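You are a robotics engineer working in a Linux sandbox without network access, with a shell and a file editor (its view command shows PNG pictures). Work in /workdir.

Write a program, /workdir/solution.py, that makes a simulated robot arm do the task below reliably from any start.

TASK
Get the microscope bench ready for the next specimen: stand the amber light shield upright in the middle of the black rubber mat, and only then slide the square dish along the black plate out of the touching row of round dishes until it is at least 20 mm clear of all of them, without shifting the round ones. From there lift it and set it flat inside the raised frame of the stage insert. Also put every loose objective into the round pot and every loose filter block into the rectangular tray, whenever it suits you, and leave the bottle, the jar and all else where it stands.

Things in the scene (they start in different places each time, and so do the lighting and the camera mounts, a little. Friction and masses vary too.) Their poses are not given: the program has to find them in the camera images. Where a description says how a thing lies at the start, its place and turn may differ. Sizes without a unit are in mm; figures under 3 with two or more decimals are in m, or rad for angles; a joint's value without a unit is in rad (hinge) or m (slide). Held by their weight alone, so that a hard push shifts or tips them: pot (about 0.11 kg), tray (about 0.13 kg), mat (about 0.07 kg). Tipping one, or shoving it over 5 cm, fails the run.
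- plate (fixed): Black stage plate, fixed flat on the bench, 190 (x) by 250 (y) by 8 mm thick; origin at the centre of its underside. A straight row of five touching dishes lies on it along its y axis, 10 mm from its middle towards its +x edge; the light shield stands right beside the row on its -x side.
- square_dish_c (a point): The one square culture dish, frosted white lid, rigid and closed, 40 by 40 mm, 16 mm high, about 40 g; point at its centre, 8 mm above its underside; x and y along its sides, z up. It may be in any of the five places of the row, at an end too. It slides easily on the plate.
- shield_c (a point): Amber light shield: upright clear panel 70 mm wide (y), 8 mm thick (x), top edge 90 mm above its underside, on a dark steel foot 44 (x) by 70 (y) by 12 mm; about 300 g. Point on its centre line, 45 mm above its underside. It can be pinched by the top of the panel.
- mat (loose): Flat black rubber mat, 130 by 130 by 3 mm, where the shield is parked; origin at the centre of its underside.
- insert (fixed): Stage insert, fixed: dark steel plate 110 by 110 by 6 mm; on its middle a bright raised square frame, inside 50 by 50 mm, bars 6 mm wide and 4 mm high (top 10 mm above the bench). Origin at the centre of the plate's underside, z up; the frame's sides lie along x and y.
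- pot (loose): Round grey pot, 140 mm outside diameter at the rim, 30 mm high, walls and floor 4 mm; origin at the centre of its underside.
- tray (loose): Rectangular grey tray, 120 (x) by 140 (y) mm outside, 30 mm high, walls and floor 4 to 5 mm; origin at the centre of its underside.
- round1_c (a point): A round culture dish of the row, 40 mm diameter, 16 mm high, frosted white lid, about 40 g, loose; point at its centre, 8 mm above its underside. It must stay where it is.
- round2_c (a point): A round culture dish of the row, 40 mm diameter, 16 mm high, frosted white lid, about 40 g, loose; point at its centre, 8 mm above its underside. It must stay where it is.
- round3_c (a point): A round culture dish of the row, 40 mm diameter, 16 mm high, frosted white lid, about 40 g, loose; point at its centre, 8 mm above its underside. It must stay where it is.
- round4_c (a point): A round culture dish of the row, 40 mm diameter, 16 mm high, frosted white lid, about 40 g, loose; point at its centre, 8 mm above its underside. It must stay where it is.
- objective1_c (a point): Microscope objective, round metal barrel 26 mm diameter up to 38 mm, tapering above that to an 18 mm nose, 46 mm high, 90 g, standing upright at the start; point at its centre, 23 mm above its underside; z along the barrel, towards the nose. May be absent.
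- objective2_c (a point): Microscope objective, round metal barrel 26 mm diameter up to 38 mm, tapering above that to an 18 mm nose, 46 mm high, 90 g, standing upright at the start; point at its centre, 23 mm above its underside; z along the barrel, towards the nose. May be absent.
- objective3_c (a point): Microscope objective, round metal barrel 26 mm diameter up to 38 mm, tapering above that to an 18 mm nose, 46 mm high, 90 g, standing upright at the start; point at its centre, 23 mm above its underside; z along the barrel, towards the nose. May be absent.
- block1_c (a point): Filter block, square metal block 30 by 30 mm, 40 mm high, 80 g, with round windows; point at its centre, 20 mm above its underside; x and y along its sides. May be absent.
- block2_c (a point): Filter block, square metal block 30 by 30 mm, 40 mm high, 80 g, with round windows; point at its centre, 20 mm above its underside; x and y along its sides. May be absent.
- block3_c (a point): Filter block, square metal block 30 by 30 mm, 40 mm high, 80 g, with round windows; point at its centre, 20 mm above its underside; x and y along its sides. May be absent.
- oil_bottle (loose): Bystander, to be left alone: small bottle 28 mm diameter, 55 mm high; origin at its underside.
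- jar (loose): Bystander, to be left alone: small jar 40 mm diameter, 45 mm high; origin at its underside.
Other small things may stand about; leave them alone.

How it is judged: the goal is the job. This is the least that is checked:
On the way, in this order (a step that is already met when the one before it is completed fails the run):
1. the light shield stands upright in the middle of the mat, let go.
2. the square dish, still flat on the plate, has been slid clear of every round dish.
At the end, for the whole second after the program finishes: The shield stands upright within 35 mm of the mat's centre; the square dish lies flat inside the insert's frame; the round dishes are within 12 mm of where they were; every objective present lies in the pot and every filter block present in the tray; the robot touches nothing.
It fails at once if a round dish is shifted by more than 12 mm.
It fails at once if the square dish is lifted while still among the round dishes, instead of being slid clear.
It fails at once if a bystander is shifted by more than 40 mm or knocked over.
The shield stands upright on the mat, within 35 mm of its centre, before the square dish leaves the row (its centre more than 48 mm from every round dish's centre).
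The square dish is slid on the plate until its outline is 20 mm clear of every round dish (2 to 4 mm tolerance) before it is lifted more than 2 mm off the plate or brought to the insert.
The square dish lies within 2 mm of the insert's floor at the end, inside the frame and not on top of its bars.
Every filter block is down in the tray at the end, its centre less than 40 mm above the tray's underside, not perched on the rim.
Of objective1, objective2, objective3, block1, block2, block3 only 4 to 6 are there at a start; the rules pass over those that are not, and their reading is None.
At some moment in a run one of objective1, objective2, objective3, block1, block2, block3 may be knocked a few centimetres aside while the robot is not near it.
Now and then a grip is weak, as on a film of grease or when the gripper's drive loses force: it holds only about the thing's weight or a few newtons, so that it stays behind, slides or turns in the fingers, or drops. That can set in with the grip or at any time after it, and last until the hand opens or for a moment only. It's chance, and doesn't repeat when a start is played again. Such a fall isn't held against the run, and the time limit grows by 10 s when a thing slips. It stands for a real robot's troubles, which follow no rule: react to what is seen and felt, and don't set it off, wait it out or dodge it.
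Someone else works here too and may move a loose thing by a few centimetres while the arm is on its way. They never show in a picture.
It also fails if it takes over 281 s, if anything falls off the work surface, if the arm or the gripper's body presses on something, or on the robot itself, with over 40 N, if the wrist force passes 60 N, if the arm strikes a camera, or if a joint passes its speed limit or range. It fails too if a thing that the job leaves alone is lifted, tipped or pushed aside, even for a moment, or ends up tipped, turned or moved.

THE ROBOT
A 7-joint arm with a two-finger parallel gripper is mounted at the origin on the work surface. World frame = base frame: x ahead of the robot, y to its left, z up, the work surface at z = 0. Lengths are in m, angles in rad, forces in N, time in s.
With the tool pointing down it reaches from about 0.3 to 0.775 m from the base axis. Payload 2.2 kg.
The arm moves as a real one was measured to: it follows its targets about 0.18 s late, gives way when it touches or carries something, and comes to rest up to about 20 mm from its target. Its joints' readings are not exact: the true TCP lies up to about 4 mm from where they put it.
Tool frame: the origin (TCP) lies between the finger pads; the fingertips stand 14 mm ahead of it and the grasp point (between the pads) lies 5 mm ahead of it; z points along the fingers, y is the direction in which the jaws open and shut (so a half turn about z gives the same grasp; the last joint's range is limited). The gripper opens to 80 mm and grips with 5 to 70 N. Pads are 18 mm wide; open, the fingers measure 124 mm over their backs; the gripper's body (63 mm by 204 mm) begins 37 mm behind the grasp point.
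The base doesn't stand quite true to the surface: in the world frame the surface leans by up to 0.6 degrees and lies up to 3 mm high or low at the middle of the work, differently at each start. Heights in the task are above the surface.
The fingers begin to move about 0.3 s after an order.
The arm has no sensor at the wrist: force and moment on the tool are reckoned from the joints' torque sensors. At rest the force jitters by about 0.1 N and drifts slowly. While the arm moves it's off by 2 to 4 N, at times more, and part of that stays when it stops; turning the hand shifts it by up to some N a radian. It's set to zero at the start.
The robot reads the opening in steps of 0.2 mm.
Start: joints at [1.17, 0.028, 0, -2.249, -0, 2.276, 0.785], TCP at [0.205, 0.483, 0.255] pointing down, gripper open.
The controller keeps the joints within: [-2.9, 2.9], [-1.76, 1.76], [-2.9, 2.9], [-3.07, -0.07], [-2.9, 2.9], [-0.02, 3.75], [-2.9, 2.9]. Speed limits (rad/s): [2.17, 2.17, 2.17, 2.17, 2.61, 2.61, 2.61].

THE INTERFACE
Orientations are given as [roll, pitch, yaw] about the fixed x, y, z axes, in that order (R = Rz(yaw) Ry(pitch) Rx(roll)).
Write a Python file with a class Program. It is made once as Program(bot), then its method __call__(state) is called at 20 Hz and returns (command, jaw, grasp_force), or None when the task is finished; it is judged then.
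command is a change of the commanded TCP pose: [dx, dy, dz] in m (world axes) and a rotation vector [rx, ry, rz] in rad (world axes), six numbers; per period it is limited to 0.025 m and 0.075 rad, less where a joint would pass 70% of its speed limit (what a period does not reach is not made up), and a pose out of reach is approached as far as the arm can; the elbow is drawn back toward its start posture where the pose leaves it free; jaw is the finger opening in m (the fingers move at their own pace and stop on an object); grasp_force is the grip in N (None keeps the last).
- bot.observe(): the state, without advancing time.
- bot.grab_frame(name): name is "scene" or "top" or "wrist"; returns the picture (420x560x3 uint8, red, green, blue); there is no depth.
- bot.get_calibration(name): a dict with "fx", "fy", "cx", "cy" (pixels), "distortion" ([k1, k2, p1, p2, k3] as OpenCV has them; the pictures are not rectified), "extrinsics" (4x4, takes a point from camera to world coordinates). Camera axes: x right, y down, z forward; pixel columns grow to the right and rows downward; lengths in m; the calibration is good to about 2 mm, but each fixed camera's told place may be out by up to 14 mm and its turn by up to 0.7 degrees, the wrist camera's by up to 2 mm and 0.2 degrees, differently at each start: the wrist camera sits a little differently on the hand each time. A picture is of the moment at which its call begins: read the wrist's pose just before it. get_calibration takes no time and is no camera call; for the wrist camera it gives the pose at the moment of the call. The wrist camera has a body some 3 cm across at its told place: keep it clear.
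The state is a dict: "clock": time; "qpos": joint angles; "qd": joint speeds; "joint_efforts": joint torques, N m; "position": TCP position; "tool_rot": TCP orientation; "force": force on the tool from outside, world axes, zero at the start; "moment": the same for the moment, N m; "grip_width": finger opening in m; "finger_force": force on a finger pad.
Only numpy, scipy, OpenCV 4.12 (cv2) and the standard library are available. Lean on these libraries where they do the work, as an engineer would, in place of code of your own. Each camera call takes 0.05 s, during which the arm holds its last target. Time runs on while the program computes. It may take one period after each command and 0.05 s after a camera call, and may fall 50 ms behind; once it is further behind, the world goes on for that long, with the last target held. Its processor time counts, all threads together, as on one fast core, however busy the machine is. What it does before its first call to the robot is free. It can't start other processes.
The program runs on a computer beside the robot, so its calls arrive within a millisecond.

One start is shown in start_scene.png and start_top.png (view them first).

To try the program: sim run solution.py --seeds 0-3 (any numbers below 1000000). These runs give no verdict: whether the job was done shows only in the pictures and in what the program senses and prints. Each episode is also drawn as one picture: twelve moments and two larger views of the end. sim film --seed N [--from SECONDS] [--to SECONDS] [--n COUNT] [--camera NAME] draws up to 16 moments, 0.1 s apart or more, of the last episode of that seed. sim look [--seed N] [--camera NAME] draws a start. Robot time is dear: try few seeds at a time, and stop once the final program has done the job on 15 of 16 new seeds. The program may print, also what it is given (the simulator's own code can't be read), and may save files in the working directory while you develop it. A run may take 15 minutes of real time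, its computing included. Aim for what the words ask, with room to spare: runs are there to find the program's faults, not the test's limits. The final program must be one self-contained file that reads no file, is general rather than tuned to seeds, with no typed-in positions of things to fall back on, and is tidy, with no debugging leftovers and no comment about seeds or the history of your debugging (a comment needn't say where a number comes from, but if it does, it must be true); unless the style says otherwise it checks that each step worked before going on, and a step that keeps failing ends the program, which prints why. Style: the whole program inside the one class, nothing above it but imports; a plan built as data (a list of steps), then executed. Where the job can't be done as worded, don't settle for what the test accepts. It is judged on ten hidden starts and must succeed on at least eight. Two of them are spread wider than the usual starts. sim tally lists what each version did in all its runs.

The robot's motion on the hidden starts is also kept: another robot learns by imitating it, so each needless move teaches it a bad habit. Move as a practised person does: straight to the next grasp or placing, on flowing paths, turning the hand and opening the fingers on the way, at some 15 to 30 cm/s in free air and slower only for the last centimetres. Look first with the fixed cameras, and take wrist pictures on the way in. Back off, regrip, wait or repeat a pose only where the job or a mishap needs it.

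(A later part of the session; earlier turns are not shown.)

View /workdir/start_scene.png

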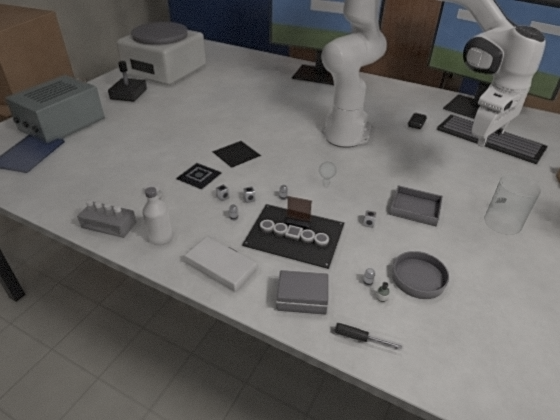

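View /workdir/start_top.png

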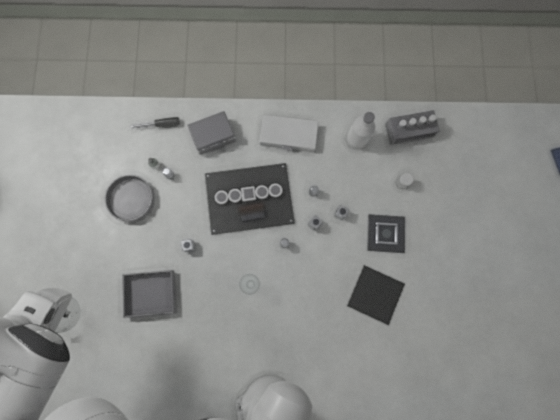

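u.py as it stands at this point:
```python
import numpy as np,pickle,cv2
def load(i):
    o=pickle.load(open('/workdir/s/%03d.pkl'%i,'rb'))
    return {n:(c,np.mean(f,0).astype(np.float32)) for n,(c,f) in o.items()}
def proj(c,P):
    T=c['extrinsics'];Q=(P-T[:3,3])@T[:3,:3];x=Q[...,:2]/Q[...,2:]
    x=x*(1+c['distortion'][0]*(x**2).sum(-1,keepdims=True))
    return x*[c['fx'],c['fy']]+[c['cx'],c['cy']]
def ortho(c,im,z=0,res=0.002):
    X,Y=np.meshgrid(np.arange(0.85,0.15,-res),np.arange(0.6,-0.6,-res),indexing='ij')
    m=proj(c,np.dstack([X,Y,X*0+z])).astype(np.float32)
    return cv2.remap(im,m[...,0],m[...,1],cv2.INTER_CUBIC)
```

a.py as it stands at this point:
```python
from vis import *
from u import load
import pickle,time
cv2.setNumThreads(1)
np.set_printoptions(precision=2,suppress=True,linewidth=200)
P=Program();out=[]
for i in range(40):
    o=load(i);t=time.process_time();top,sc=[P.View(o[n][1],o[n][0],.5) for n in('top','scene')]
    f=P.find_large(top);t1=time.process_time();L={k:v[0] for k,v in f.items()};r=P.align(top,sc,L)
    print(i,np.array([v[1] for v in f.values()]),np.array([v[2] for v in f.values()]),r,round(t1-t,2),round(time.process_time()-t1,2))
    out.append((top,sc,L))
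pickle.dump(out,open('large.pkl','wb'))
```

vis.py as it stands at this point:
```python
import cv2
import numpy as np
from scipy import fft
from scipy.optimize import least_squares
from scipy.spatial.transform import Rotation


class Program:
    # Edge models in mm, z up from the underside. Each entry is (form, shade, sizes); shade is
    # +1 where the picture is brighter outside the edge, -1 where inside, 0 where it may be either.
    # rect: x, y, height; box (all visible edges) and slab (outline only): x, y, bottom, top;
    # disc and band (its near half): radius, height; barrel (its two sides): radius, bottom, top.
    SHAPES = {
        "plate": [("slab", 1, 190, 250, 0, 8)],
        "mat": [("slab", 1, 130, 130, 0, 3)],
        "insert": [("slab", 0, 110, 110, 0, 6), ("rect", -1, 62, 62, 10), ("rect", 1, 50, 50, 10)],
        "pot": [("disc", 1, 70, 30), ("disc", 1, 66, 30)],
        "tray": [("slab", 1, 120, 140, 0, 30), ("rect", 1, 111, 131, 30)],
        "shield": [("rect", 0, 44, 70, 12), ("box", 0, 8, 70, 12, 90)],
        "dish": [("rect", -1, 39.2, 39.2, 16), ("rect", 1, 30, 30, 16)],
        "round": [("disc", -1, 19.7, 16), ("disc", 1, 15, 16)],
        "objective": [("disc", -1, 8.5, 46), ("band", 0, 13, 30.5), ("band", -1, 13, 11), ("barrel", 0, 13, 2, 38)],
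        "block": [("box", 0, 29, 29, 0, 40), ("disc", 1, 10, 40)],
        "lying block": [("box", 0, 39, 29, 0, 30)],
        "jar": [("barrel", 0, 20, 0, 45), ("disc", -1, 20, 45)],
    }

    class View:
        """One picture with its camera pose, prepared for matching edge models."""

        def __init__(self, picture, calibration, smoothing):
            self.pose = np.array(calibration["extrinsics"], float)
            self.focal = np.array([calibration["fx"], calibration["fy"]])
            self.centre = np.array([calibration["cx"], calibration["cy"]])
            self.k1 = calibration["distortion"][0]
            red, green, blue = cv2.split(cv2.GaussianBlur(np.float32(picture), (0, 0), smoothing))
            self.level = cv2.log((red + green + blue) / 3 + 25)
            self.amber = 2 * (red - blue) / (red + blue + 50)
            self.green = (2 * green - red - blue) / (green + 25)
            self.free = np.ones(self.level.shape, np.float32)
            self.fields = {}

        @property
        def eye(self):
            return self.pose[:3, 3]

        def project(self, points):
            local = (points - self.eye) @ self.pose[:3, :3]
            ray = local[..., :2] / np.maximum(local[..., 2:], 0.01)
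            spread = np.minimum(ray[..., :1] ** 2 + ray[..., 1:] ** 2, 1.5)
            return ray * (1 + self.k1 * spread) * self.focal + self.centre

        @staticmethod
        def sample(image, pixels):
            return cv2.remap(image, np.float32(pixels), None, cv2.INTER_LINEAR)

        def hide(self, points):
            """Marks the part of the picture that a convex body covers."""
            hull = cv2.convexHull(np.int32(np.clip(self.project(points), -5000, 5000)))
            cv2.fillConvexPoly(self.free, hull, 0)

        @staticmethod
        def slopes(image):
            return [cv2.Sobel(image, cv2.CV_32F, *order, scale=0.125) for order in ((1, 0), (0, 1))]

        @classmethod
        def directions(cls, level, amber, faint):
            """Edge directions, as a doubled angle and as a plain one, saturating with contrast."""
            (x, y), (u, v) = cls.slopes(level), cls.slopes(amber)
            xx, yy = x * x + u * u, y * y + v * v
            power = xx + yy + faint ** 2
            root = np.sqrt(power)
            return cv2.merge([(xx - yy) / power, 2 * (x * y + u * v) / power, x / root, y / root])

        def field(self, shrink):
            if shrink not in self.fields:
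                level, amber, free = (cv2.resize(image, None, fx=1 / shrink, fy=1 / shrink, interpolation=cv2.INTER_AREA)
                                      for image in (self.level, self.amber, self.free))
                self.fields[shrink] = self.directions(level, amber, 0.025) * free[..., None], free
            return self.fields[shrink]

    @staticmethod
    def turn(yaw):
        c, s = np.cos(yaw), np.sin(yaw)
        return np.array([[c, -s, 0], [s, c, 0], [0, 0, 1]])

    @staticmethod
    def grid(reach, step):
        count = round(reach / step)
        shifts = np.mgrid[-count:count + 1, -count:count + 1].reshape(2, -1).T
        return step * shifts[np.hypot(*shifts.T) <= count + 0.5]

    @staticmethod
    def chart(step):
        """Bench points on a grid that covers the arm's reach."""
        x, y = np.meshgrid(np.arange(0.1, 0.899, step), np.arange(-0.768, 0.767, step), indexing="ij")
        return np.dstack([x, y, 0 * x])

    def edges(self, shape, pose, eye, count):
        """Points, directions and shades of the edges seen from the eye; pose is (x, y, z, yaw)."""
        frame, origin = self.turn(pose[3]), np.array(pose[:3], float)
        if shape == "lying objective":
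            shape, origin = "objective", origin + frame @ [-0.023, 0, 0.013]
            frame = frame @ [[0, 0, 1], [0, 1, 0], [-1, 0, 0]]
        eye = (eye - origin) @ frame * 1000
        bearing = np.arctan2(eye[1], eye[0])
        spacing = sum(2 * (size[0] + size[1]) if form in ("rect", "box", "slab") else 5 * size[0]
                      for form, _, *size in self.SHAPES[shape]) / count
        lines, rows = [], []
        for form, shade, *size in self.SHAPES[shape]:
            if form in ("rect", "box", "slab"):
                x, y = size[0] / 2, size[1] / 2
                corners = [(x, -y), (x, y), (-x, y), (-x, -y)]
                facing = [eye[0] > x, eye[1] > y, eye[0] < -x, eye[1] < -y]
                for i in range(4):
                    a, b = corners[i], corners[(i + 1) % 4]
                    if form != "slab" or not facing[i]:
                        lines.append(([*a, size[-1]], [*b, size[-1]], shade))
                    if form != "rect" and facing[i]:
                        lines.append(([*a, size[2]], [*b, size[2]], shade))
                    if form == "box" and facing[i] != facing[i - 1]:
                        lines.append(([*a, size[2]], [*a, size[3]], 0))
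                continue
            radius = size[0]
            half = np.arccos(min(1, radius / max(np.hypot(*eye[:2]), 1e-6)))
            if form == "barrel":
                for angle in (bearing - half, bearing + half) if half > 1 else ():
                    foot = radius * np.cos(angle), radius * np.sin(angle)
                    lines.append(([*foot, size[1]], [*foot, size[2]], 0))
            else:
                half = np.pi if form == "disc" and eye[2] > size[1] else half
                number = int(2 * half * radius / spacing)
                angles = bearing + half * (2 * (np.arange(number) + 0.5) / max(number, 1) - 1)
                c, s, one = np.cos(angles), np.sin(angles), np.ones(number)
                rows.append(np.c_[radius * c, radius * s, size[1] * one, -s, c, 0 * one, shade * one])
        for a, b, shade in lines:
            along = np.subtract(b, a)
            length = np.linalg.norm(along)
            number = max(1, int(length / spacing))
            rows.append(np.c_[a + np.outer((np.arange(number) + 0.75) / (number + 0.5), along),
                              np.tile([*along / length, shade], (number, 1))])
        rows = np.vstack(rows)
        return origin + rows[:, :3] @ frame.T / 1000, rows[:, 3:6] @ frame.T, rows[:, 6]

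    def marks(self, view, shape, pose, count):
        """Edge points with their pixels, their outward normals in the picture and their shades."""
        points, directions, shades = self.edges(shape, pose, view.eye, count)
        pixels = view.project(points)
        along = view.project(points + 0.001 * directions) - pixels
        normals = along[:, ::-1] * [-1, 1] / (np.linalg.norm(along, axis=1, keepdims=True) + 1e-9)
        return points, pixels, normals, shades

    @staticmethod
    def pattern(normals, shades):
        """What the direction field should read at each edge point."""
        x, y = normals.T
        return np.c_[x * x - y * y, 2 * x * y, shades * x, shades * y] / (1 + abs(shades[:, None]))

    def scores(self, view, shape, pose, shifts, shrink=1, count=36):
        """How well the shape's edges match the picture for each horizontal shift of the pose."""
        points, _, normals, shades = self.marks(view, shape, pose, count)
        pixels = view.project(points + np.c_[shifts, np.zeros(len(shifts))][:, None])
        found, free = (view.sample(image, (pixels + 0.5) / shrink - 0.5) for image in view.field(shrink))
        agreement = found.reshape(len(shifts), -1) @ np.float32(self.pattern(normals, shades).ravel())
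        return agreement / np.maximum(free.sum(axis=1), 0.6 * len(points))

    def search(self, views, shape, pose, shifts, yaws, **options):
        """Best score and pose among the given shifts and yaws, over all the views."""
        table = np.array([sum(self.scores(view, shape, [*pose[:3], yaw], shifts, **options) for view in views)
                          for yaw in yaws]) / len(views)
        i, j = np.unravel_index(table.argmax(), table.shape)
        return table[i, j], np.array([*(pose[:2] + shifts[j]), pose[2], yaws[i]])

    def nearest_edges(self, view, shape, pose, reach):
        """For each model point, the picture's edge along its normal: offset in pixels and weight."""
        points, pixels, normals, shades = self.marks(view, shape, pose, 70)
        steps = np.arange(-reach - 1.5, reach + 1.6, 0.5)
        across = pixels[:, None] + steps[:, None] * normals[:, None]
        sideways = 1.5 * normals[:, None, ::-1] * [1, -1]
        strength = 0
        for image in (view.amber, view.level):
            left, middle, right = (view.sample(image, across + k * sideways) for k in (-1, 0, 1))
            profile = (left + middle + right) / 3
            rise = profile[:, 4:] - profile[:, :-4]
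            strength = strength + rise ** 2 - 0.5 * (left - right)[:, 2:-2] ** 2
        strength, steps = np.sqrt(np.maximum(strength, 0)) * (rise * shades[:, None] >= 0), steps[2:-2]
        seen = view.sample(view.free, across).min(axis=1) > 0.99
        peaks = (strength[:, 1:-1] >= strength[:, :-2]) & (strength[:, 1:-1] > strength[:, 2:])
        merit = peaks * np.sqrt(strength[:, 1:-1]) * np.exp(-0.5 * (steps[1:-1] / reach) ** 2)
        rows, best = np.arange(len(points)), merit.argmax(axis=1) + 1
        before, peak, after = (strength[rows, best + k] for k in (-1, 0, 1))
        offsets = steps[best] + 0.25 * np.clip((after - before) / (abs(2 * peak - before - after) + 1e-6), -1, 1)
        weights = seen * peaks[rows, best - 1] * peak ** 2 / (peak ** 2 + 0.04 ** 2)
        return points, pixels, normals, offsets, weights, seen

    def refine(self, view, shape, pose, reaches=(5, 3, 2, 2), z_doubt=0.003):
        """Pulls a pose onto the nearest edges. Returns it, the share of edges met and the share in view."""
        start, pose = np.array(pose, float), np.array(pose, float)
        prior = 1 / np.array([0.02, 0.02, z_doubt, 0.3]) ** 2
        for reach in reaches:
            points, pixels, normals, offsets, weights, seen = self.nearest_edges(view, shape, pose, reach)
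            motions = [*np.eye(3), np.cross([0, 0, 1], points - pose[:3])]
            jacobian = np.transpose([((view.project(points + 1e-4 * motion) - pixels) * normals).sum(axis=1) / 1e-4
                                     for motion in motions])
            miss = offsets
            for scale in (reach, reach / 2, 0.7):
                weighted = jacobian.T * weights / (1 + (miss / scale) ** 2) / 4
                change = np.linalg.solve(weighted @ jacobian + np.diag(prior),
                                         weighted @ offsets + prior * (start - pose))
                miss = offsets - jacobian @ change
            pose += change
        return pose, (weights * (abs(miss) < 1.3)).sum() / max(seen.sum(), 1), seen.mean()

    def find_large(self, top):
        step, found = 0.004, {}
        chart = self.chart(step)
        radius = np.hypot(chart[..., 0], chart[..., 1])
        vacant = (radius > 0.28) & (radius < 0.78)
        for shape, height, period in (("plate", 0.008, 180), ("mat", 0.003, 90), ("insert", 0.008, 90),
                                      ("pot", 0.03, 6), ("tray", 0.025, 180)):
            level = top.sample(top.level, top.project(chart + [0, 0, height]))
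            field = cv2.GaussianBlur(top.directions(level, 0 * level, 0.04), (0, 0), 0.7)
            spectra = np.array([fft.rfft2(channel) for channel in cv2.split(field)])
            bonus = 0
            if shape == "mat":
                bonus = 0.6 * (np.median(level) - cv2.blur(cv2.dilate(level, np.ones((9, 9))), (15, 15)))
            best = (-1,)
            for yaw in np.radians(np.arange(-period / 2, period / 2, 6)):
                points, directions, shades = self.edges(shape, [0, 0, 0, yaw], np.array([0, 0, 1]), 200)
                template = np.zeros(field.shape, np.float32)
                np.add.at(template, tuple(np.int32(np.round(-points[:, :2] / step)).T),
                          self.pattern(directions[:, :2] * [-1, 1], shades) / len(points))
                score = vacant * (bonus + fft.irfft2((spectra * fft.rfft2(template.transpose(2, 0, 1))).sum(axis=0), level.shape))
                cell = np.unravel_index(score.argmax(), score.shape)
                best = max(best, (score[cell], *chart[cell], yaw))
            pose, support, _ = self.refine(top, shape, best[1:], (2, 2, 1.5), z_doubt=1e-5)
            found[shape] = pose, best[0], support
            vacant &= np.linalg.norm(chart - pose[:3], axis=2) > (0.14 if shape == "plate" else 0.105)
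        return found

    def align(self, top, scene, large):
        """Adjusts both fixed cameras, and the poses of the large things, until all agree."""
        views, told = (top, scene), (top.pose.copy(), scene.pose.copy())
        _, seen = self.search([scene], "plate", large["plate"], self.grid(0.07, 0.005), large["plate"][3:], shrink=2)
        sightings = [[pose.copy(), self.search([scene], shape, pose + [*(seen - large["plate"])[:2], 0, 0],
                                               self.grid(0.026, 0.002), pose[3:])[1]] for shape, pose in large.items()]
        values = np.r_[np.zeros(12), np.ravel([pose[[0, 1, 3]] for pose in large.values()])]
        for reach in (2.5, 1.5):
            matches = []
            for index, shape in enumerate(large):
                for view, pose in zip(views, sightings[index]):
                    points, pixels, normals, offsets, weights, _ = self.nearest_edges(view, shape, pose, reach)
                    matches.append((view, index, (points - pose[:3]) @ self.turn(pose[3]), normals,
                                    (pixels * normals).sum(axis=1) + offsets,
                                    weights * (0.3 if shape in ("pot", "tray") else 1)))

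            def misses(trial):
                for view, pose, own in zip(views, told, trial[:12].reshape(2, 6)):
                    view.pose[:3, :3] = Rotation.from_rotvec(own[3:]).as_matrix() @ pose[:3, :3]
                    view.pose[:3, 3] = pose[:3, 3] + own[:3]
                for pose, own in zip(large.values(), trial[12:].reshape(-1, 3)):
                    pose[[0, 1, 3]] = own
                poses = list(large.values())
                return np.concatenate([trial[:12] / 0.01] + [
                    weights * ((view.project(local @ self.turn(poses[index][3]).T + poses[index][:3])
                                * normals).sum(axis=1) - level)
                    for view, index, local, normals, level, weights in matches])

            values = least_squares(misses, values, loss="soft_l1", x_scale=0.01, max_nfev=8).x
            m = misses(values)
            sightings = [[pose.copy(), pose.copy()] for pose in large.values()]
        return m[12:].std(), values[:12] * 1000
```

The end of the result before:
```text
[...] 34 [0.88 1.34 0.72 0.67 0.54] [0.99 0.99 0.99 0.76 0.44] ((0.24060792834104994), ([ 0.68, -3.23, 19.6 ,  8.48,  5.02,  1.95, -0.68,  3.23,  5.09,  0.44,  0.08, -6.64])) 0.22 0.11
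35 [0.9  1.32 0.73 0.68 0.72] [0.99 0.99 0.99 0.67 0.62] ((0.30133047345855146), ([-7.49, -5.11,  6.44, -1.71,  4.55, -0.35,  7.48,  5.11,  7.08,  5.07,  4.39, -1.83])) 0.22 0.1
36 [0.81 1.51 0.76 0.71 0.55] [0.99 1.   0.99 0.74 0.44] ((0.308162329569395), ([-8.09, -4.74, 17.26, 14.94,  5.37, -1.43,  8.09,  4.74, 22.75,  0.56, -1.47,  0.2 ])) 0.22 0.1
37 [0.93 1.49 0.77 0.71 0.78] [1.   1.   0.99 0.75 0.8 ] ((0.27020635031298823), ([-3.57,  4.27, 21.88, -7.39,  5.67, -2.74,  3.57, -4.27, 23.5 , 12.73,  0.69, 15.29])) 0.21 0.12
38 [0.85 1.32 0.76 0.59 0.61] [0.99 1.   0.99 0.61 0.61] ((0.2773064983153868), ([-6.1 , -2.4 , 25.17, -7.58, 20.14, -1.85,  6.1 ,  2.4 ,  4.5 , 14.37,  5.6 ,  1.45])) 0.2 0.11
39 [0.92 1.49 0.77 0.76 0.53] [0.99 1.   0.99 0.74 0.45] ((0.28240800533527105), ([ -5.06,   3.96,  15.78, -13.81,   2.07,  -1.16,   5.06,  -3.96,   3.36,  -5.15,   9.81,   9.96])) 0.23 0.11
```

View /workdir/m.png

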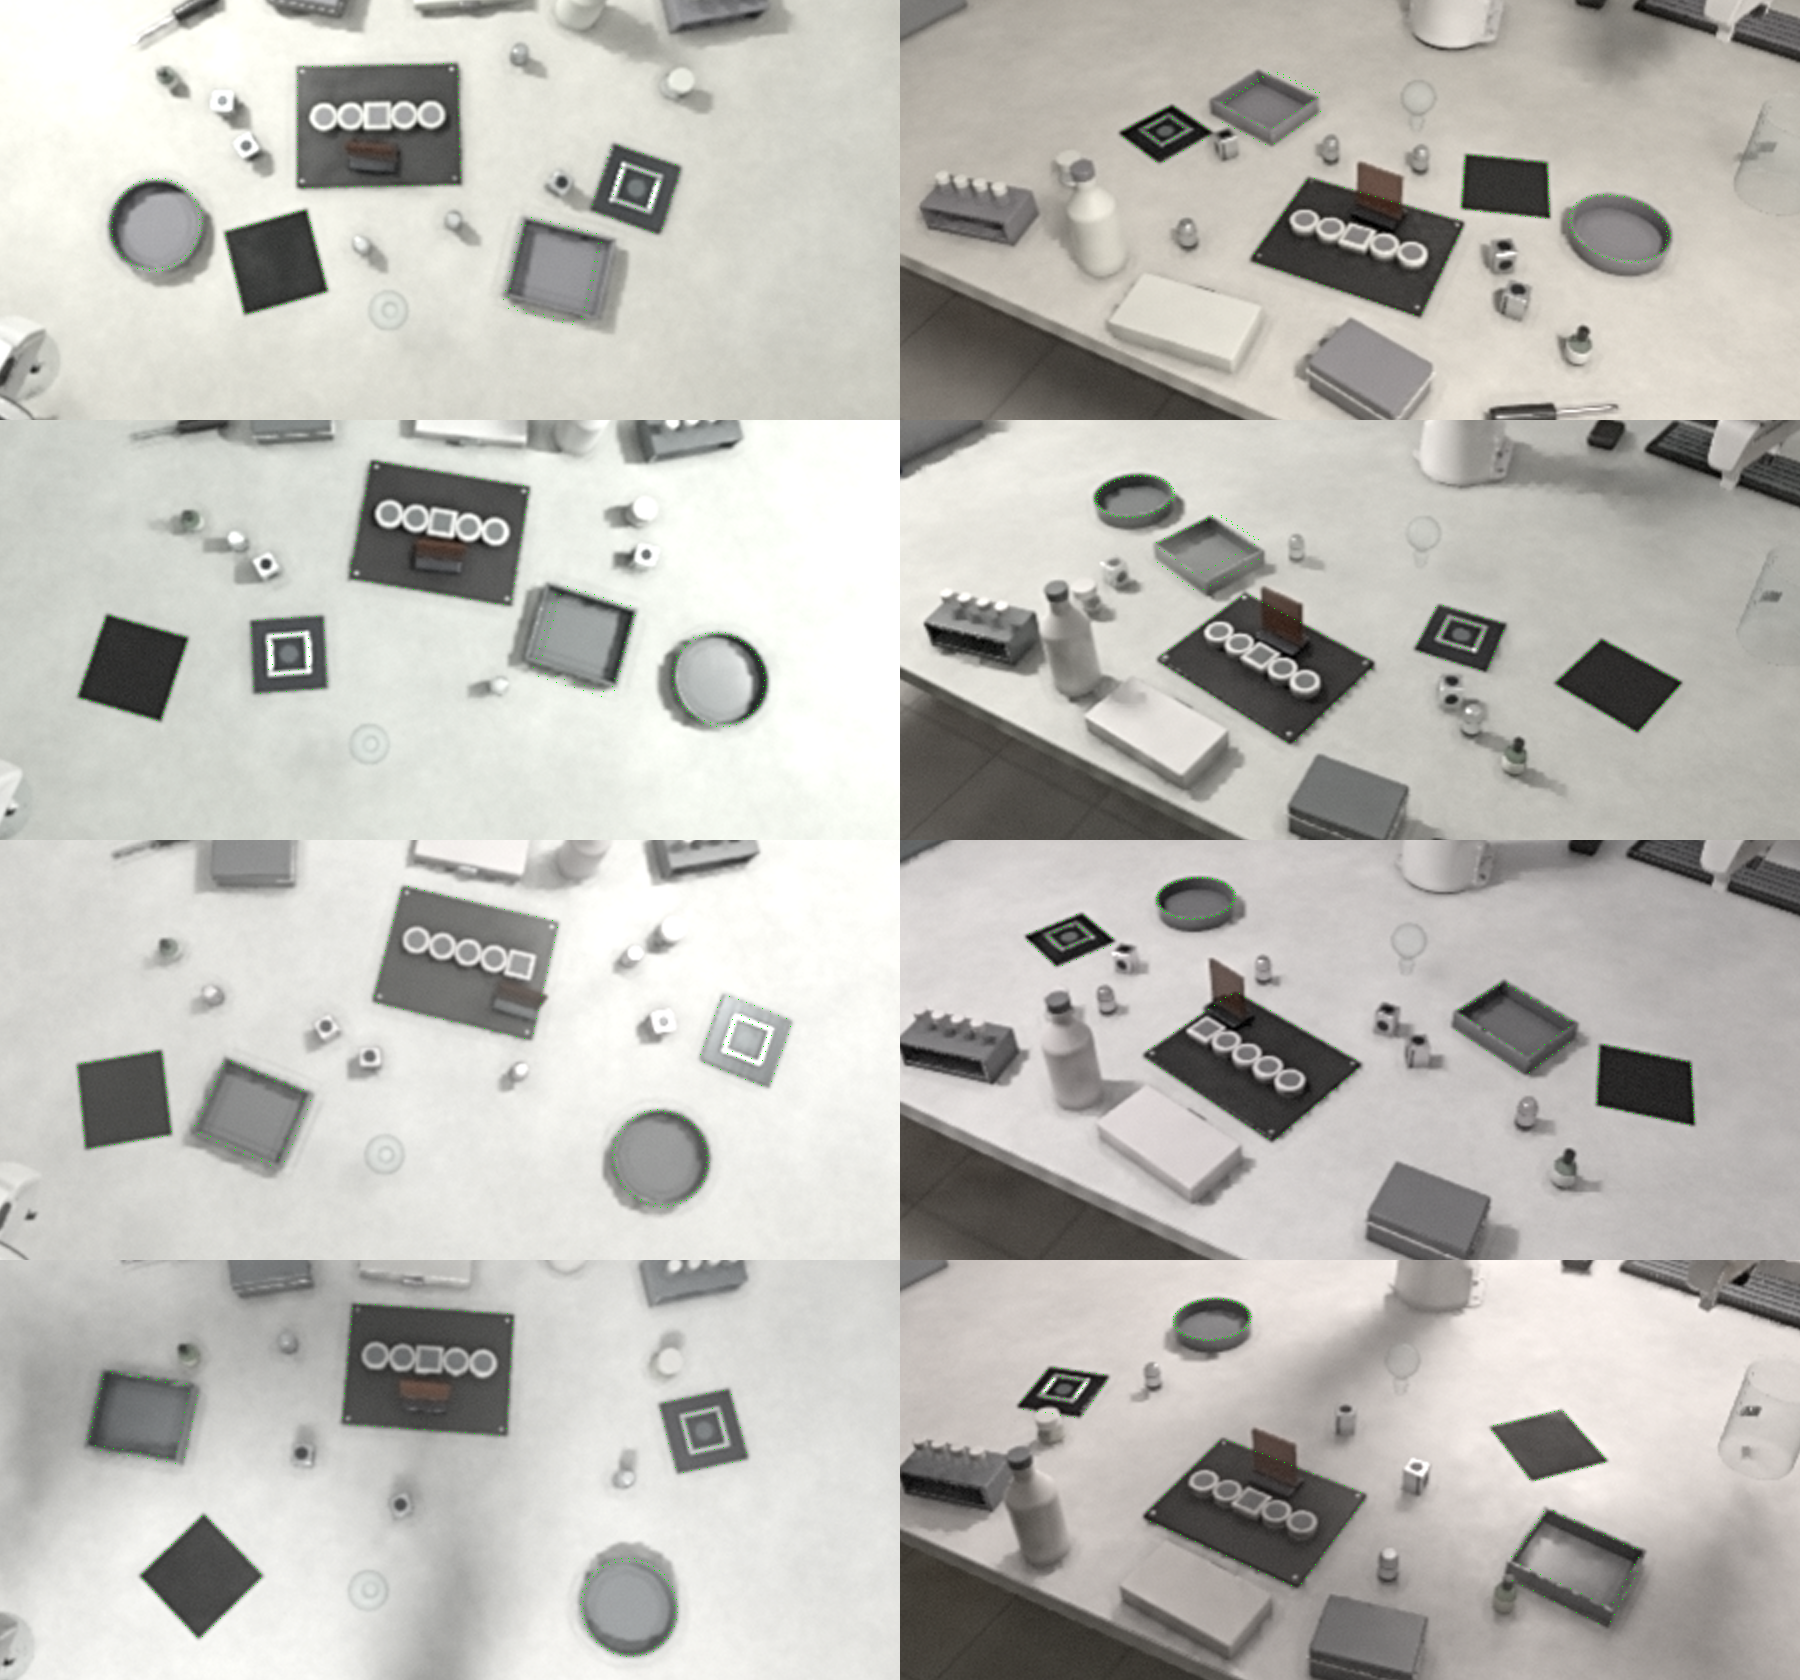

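```bash
cd /workdir; python3 - <<'E'
s=open('vis.py').read()
s=s.replace('''            self.level = cv2.log((red + green + blue) / 3 + 25)
''','''            self.light = (red + green + blue) / 3 + 25
            self.level = cv2.log(self.light)
''')
s=s.replace('''        for image in (view.amber, view.level):
            left, middle, right = (view.sample(image, across + k * sideways) for k in (-1, 0, 1))
''','''        for image in (view.amber, view.light):
            left, middle, right = lanes = np.array([view.sample(image, across + k * sideways) for k in (-1, 0, 1)])
            if image is view.light:
                lanes /= middle.mean(axis=1, keepdims=True) + 1
''')
s=s.replace('''    def align(self, top, scene, large):''','''    def align(self, top, scene, large, doubt):''')
s=s.replace("self.grid(0.07, 0.005), large","self.grid(doubt, 0.005), large").replace("self.grid(0.026, 0.002), pose[3:]","self.grid(doubt / 3, 0.002), pose[3:]")
open('vis.py','w').write(s)
E
cat > a.py <<'E'
from vis import *
from u import load
import pickle,time
cv2.setNumThreads(1)
np.set_printoptions(precision=1,suppress=True,linewidth=200)
P=Program();out=[];Z=[]
for i in range(40):
    o=load(i);t=time.process_time();top,sc=[P.View(o[n][1],o[n][0],.5) for n in('top','scene')]
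    f=P.find_large(top);t1=time.process_time();L={k:v[0] for k,v in f.items()};p0=L['plate'].copy()
    r=P.align(top,sc,{k:L[k] for k in('plate','mat','insert')},.07);S=[]
    for k,ys in(('pot',[0]),('tray',np.add.outer([0,np.pi/2],[-.1,-.05,0,.05,.1]).ravel())):
        s,L[k]=P.search((top,sc),k,L[k]+[*(L['plate']-p0)[:2],0,0],P.grid(.03,.003),L[k][3]+np.array(ys),count=60);S.append(round(s,2))
    r2=P.align(top,sc,L,.01)
    print(i,np.array(S)*100,round(r[0],2),r[1],round(r2[0],2),r2[1][:6],np.degrees(L['tray'][3:])%180);Z.append(r[1])
    out.append((top,sc,L))
print(np.mean(Z,0),np.std(Z,0))
pickle.dump(out,open('large.pkl','wb'))
E
OMP_NUM_THREADS=1 python3 a.py
```

```text
0 [81. 74.] 0.27 [ -7.9  -4.6   6.5   0.    5.6   2.8   7.9   4.6   0.9 -11.2 -10.7  -4.7] 0.24 [-0.5 -0.6  0.2  0.8 -0.7 -0.2] [17.4]
1 [67. 87.] 0.25 [  1.4  -2.3  18.6 -18.2  -3.9  -2.2  -1.4   2.3  19.7  -6.4  -3.   -0.9] 0.23 [ 0.6 -0.2  1.  -0.2  0.6 -0.6] [1.4]
2 [64. 89.] 0.3 [-13.   -2.6   6.7  -1.4   8.    4.1  13.    2.6  15.3 -13.9   3.6  -3.2] 0.25 [-0.4 -0.4  0.9  0.1 -0.6 -0.4] [4.]
3 [61. 76.] 0.3 [-4.6  0.1 12.5  4.  12.1  3.7  4.6 -0.1  6.7  1.3 14.4 -1.6] 0.26 [ 0.3 -0.9  1.   2.9  1.9  0.2] [167.7]
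4 [74. 79.] 0.27 [ -2.1  -2.1  19.2   3.8  -1.7   7.1   2.1   2.1   1.5   0.2  -9.7 -10. ] 0.25 [-1.  -1.3  0.1  3.2 -2.6 -0.1] [7.7]
5 [60. 87.] 0.27 [ -3.2  -2.   24.2  -4.2   4.    8.2   3.2   2.    5.8  -2.6  -2.1 -10. ] 0.25 [ 0.7  0.2  1.4 -0.1  1.7  0.4] [164.]
6 [67. 78.] 0.28 [ 1.2 -4.6  7.3  7.  -0.  -0.6 -1.2  4.6  6.1 -2.8 -0.8 -4.7] 0.25 [ 0.7 -1.5  0.7  3.7  1.5 -0.4] [171.1]
7 [82. 85.] 0.29 [ -0.6  -3.3  12.8   3.8  17.3  -6.1   0.6   3.3   2.4 -10.4  -0.3   2.2] 0.25 [3.1 0.4 2.2 0.7 5.3 0.1] [157.5]
8 [64. 69.] 0.28 [-1.7  1.6  4.6  7.5  0.2  6.3  1.7 -1.6 10.  12.3  7.7 -3.1] 0.24 [-0.8 -0.7 -0.4  2.7 -0.6  0.6] [17.1]
9 [77. 73.] 0.24 [-14.1   1.   13.1 -10.7   2.7   3.6  14.1  -1.   14.   -7.5  -0.6   1.2] 0.23 [-2.   0.2  0.5 -1.1 -3.1  0.4] [21.2]
10 [76. 84.] 0.22 [ -2.7   0.8   9.2  -2.3   0.1   2.2   2.7  -0.8   6.1 -10.4  -0.6  -0.2] 0.21 [ 0.   1.9  1.2 -2.  -0.3  1.7] [169.]
11 [81. 84.] 0.3 [-0.8 -4.2 12.9  4.2 -0.7  0.9  0.8  4.2 10.8  7.8  0.2 -5.2] 0.26 [-0.1 -1.5  0.8  3.8  0.7 -0.1] [167.]
12 [58. 69.] 0.26 [-8.3 -4.  14.8  4.2  8.3  2.1  8.3  4.   5.3  8.1 19.5 -3.3] 0.22 [-0.4  0.6  1.7  2.4  0.7  2.4] [163.1]
13 [62. 88.] 0.26 [-11.1  -4.7   5.9   1.6   9.    1.1  11.1   4.7  12.8   2.    2.6  -2.3] 0.23 [-0.6 -0.8  0.1  2.2 -0.3  0.3] [160.8]
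14 [67. 70.] 0.23 [-4.  -7.5 10.3  6.2  7.6 -1.2  4.   7.5  6.  -2.4  9.7 -3.8] 0.2 [-0.2 -2.7 -0.4  4.6  0.6 -1.6] [15.]
15 [66. 80.] 0.3 [ -7.2  -7.6   9.3   2.4   6.4  -2.6   7.2   7.6  13.1 -10.4   6.   -1.5] 0.26 [-1.  -1.  -0.   1.6 -1.4 -0.4] [158.5]
16 [72. 67.] 0.23 [-1.7 -2.3  6.4 19.7 -0.1  1.4  1.7  2.3 18.6 -1.9  3.2 -3.2] 0.22 [-0.4 -1.1  0.5  2.9 -0.8  0.1] [18.2]
17 [79. 81.] 0.23 [ 0.5 -5.6 12.  -4.2 -0.5  1.2 -0.5  5.6 -2.6 -8.7 10.1 -8.6] 0.22 [ 0.1  1.   0.9 -0.7  0.4  0.9] [169.4]
18 [68. 78.] 0.3 [ -3.    0.5  25.9 -10.4  14.3  -2.9   3.   -0.5   8.1  -7.9  12.5   5.1] 0.26 [ 1.9  1.1  1.9 -2.9  3.5 -0.3] [162.4]
19 [63. 84.] 0.25 [-10.4  -7.   15.9   0.    9.1   0.5  10.4   7.    3.3  -0.8   1.6  -3.5] 0.22 [ 0.2 -0.7  1.6  0.5  0.9 -0.5] [16.2]
20 [66. 72.] 0.26 [-4.4  0.2  3.2 18.4  4.9  1.6  4.4 -0.2  4.9 20.7 11.5  0.3] 0.24 [-2.1 -3.9 -1.5  4.9 -0.8 -2. ] [11.8]
21 [75. 76.] 0.26 [ -6.1  -1.   -1.  -17.5   9.4  -0.3   6.1   1.   10.6  -1.7  -1.4   1.3] 0.25 [ 1.  -0.4  1.9 -0.   0.3 -0.7] [6.1]
22 [84. 76.] 0.26 [-4.9  5.8  6.6 -8.5  2.4  2.6  4.9 -5.8 12.5 -3.1 -4.3  5.7] 0.23 [-0.1  1.6  0.4 -3.4 -1.1  0.7] [160.9]
23 [64. 73.] 0.25 [-3.7  7.5 10.1 -5.1 12.8  4.5  3.7 -7.5  0.1 -2.   9.4  4. ] 0.23 [ 1.7  1.5  1.1 -3.2  2.8  0.1] [177.6]
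24 [77. 69.] 0.31 [-5.5 -6.8 21.  -2.   3.   1.3  5.5  6.8  8.5  1.7  8.9 -6.1] 0.27 [-0.2 -0.5  1.6  0.9 -0.1 -0. ] [167.2]
25 [59. 73.] 0.25 [-2.2 -3.5 22.   5.9  0.6 -6.3  2.2  3.5 14.4  2.4  0.5  3. ] 0.22 [-0.6 -1.2 -0.   3.1 -2.  -0.9] [1.9]
26 [71. 80.] 0.24 [-1.1  0.2 21.   2.6 -3.8  9.7  1.1 -0.2 17.5 -3.   2.6 -8.2] 0.22 [-1.   0.2  0.7  1.5 -1.8  1.3] [5.2]
27 [67. 65.] 0.32 [ -1.6   3.8   4.8 -11.4  12.8  -1.4   1.6  -3.8  12.5  -6.9   9.7   7.3] 0.29 [ 3.1 -0.8  4.8  0.8  3.9 -2.2] [170.5]
28 [69. 55.] 0.29 [ 1.4 -0.8  7.  -6.   8.7 -8.3 -1.4  0.8  4.  -5.4  1.6  5.5] 0.24 [ 3.8  0.9  2.7 -2.9  5.4 -1.2] [20.]
29 [63. 53.] 0.28 [-0.8 -1.6 23.3 -2.4  0.7 -7.8  0.8  1.6 16.4 11.7  4.5  5.5] 0.25 [ 1.1 -1.4  2.6  2.   1.8 -1.3] [174.4]
30 [74. 69.] 0.28 [ 0.8  6.2 24.6 -5.7  2.7 -2.8 -0.8 -6.2  2.   8.4 11.8 12.9] 0.24 [ 1.2  2.2  1.  -4.3  2.1  0.8] [164.5]
31 [67. 85.] 0.29 [ -4.4   2.7   7.4 -16.4  16.1   7.8   4.4  -2.7  -9.1  -2.2   6.4  -1.7] 0.25 [ 0.6  1.8  0.6 -3.4  2.   0.7] [8.7]
32 [82. 87.] 0.28 [-11.9 -10.2   6.3   0.8   1.6  -0.5  11.9  10.2   1.1   7.5   2.   -4.1] 0.24 [-1.7  0.4  0.2  1.8 -2.4  2. ] [11.7]
33 [67. 75.] 0.27 [-3.9 -0.7  8.  -1.4  2.5 -2.2  3.9  0.7 11.5 -0.1 -4.6  3.2] 0.24 [-0.3  0.1  0.2 -0.5 -0.7  0.2] [11.5]
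34 [68. 61.] 0.24 [ 2.2 -2.8 10.8  7.3  1.3  0.8 -2.2  2.8 -0.  -2.2 -0.9 -5.2] 0.22 [ 1.5 -0.3  0.7  3.   2.1  0.4] [1.6]
35 [68. 80.] 0.28 [-2.9 -3.4 -0.6 -4.   4.3 -1.6  2.9  3.4  3.9  3.8  1.6 -0.6] 0.25 [-0.3 -0.1 -0.1  0.6 -0.3  0.2] [178.2]
36 [77. 82.] 0.32 [-4.4 -2.6  8.1 12.3  2.8 -2.5  4.4  2.6 16.7 -1.3 -3.4  1.6] 0.27 [-0.6 -0.5  0.5  1.3 -1.   0.2] [19.6]
37 [72. 82.] 0.23 [-1.7  5.  12.8 -4.6  3.4 -2.7  1.7 -5.  18.9 14.2  0.6 14.1] 0.22 [ 0.5  0.7  0.7 -1.2  0.7  0.5] [12.3]
38 [65. 81.] 0.25 [-5.7 -2.  15.8 -5.5 14.6 -0.9  5.7  2.   0.6 14.9  4.1  0.8] 0.23 [ 0.2  0.2  0.7 -0.1  1.4  0.1] [14.4]
39 [75. 71.] 0.26 [-2.3  3.7  7.  -9.8  1.2 -1.7  2.3 -3.7 -1.5 -4.6  9.4  8.3] 0.23 [-0.   1.9  0.  -4.8  0.4  0.2] [178.4]
[-3.9 -1.5 11.7 -1.   5.   0.5  3.9  1.5  7.7 -0.3  3.3 -0.3] [4.  4.  6.8 8.4 5.5 4.1 4.  4.  6.8 7.8 6.4 5.5]
```

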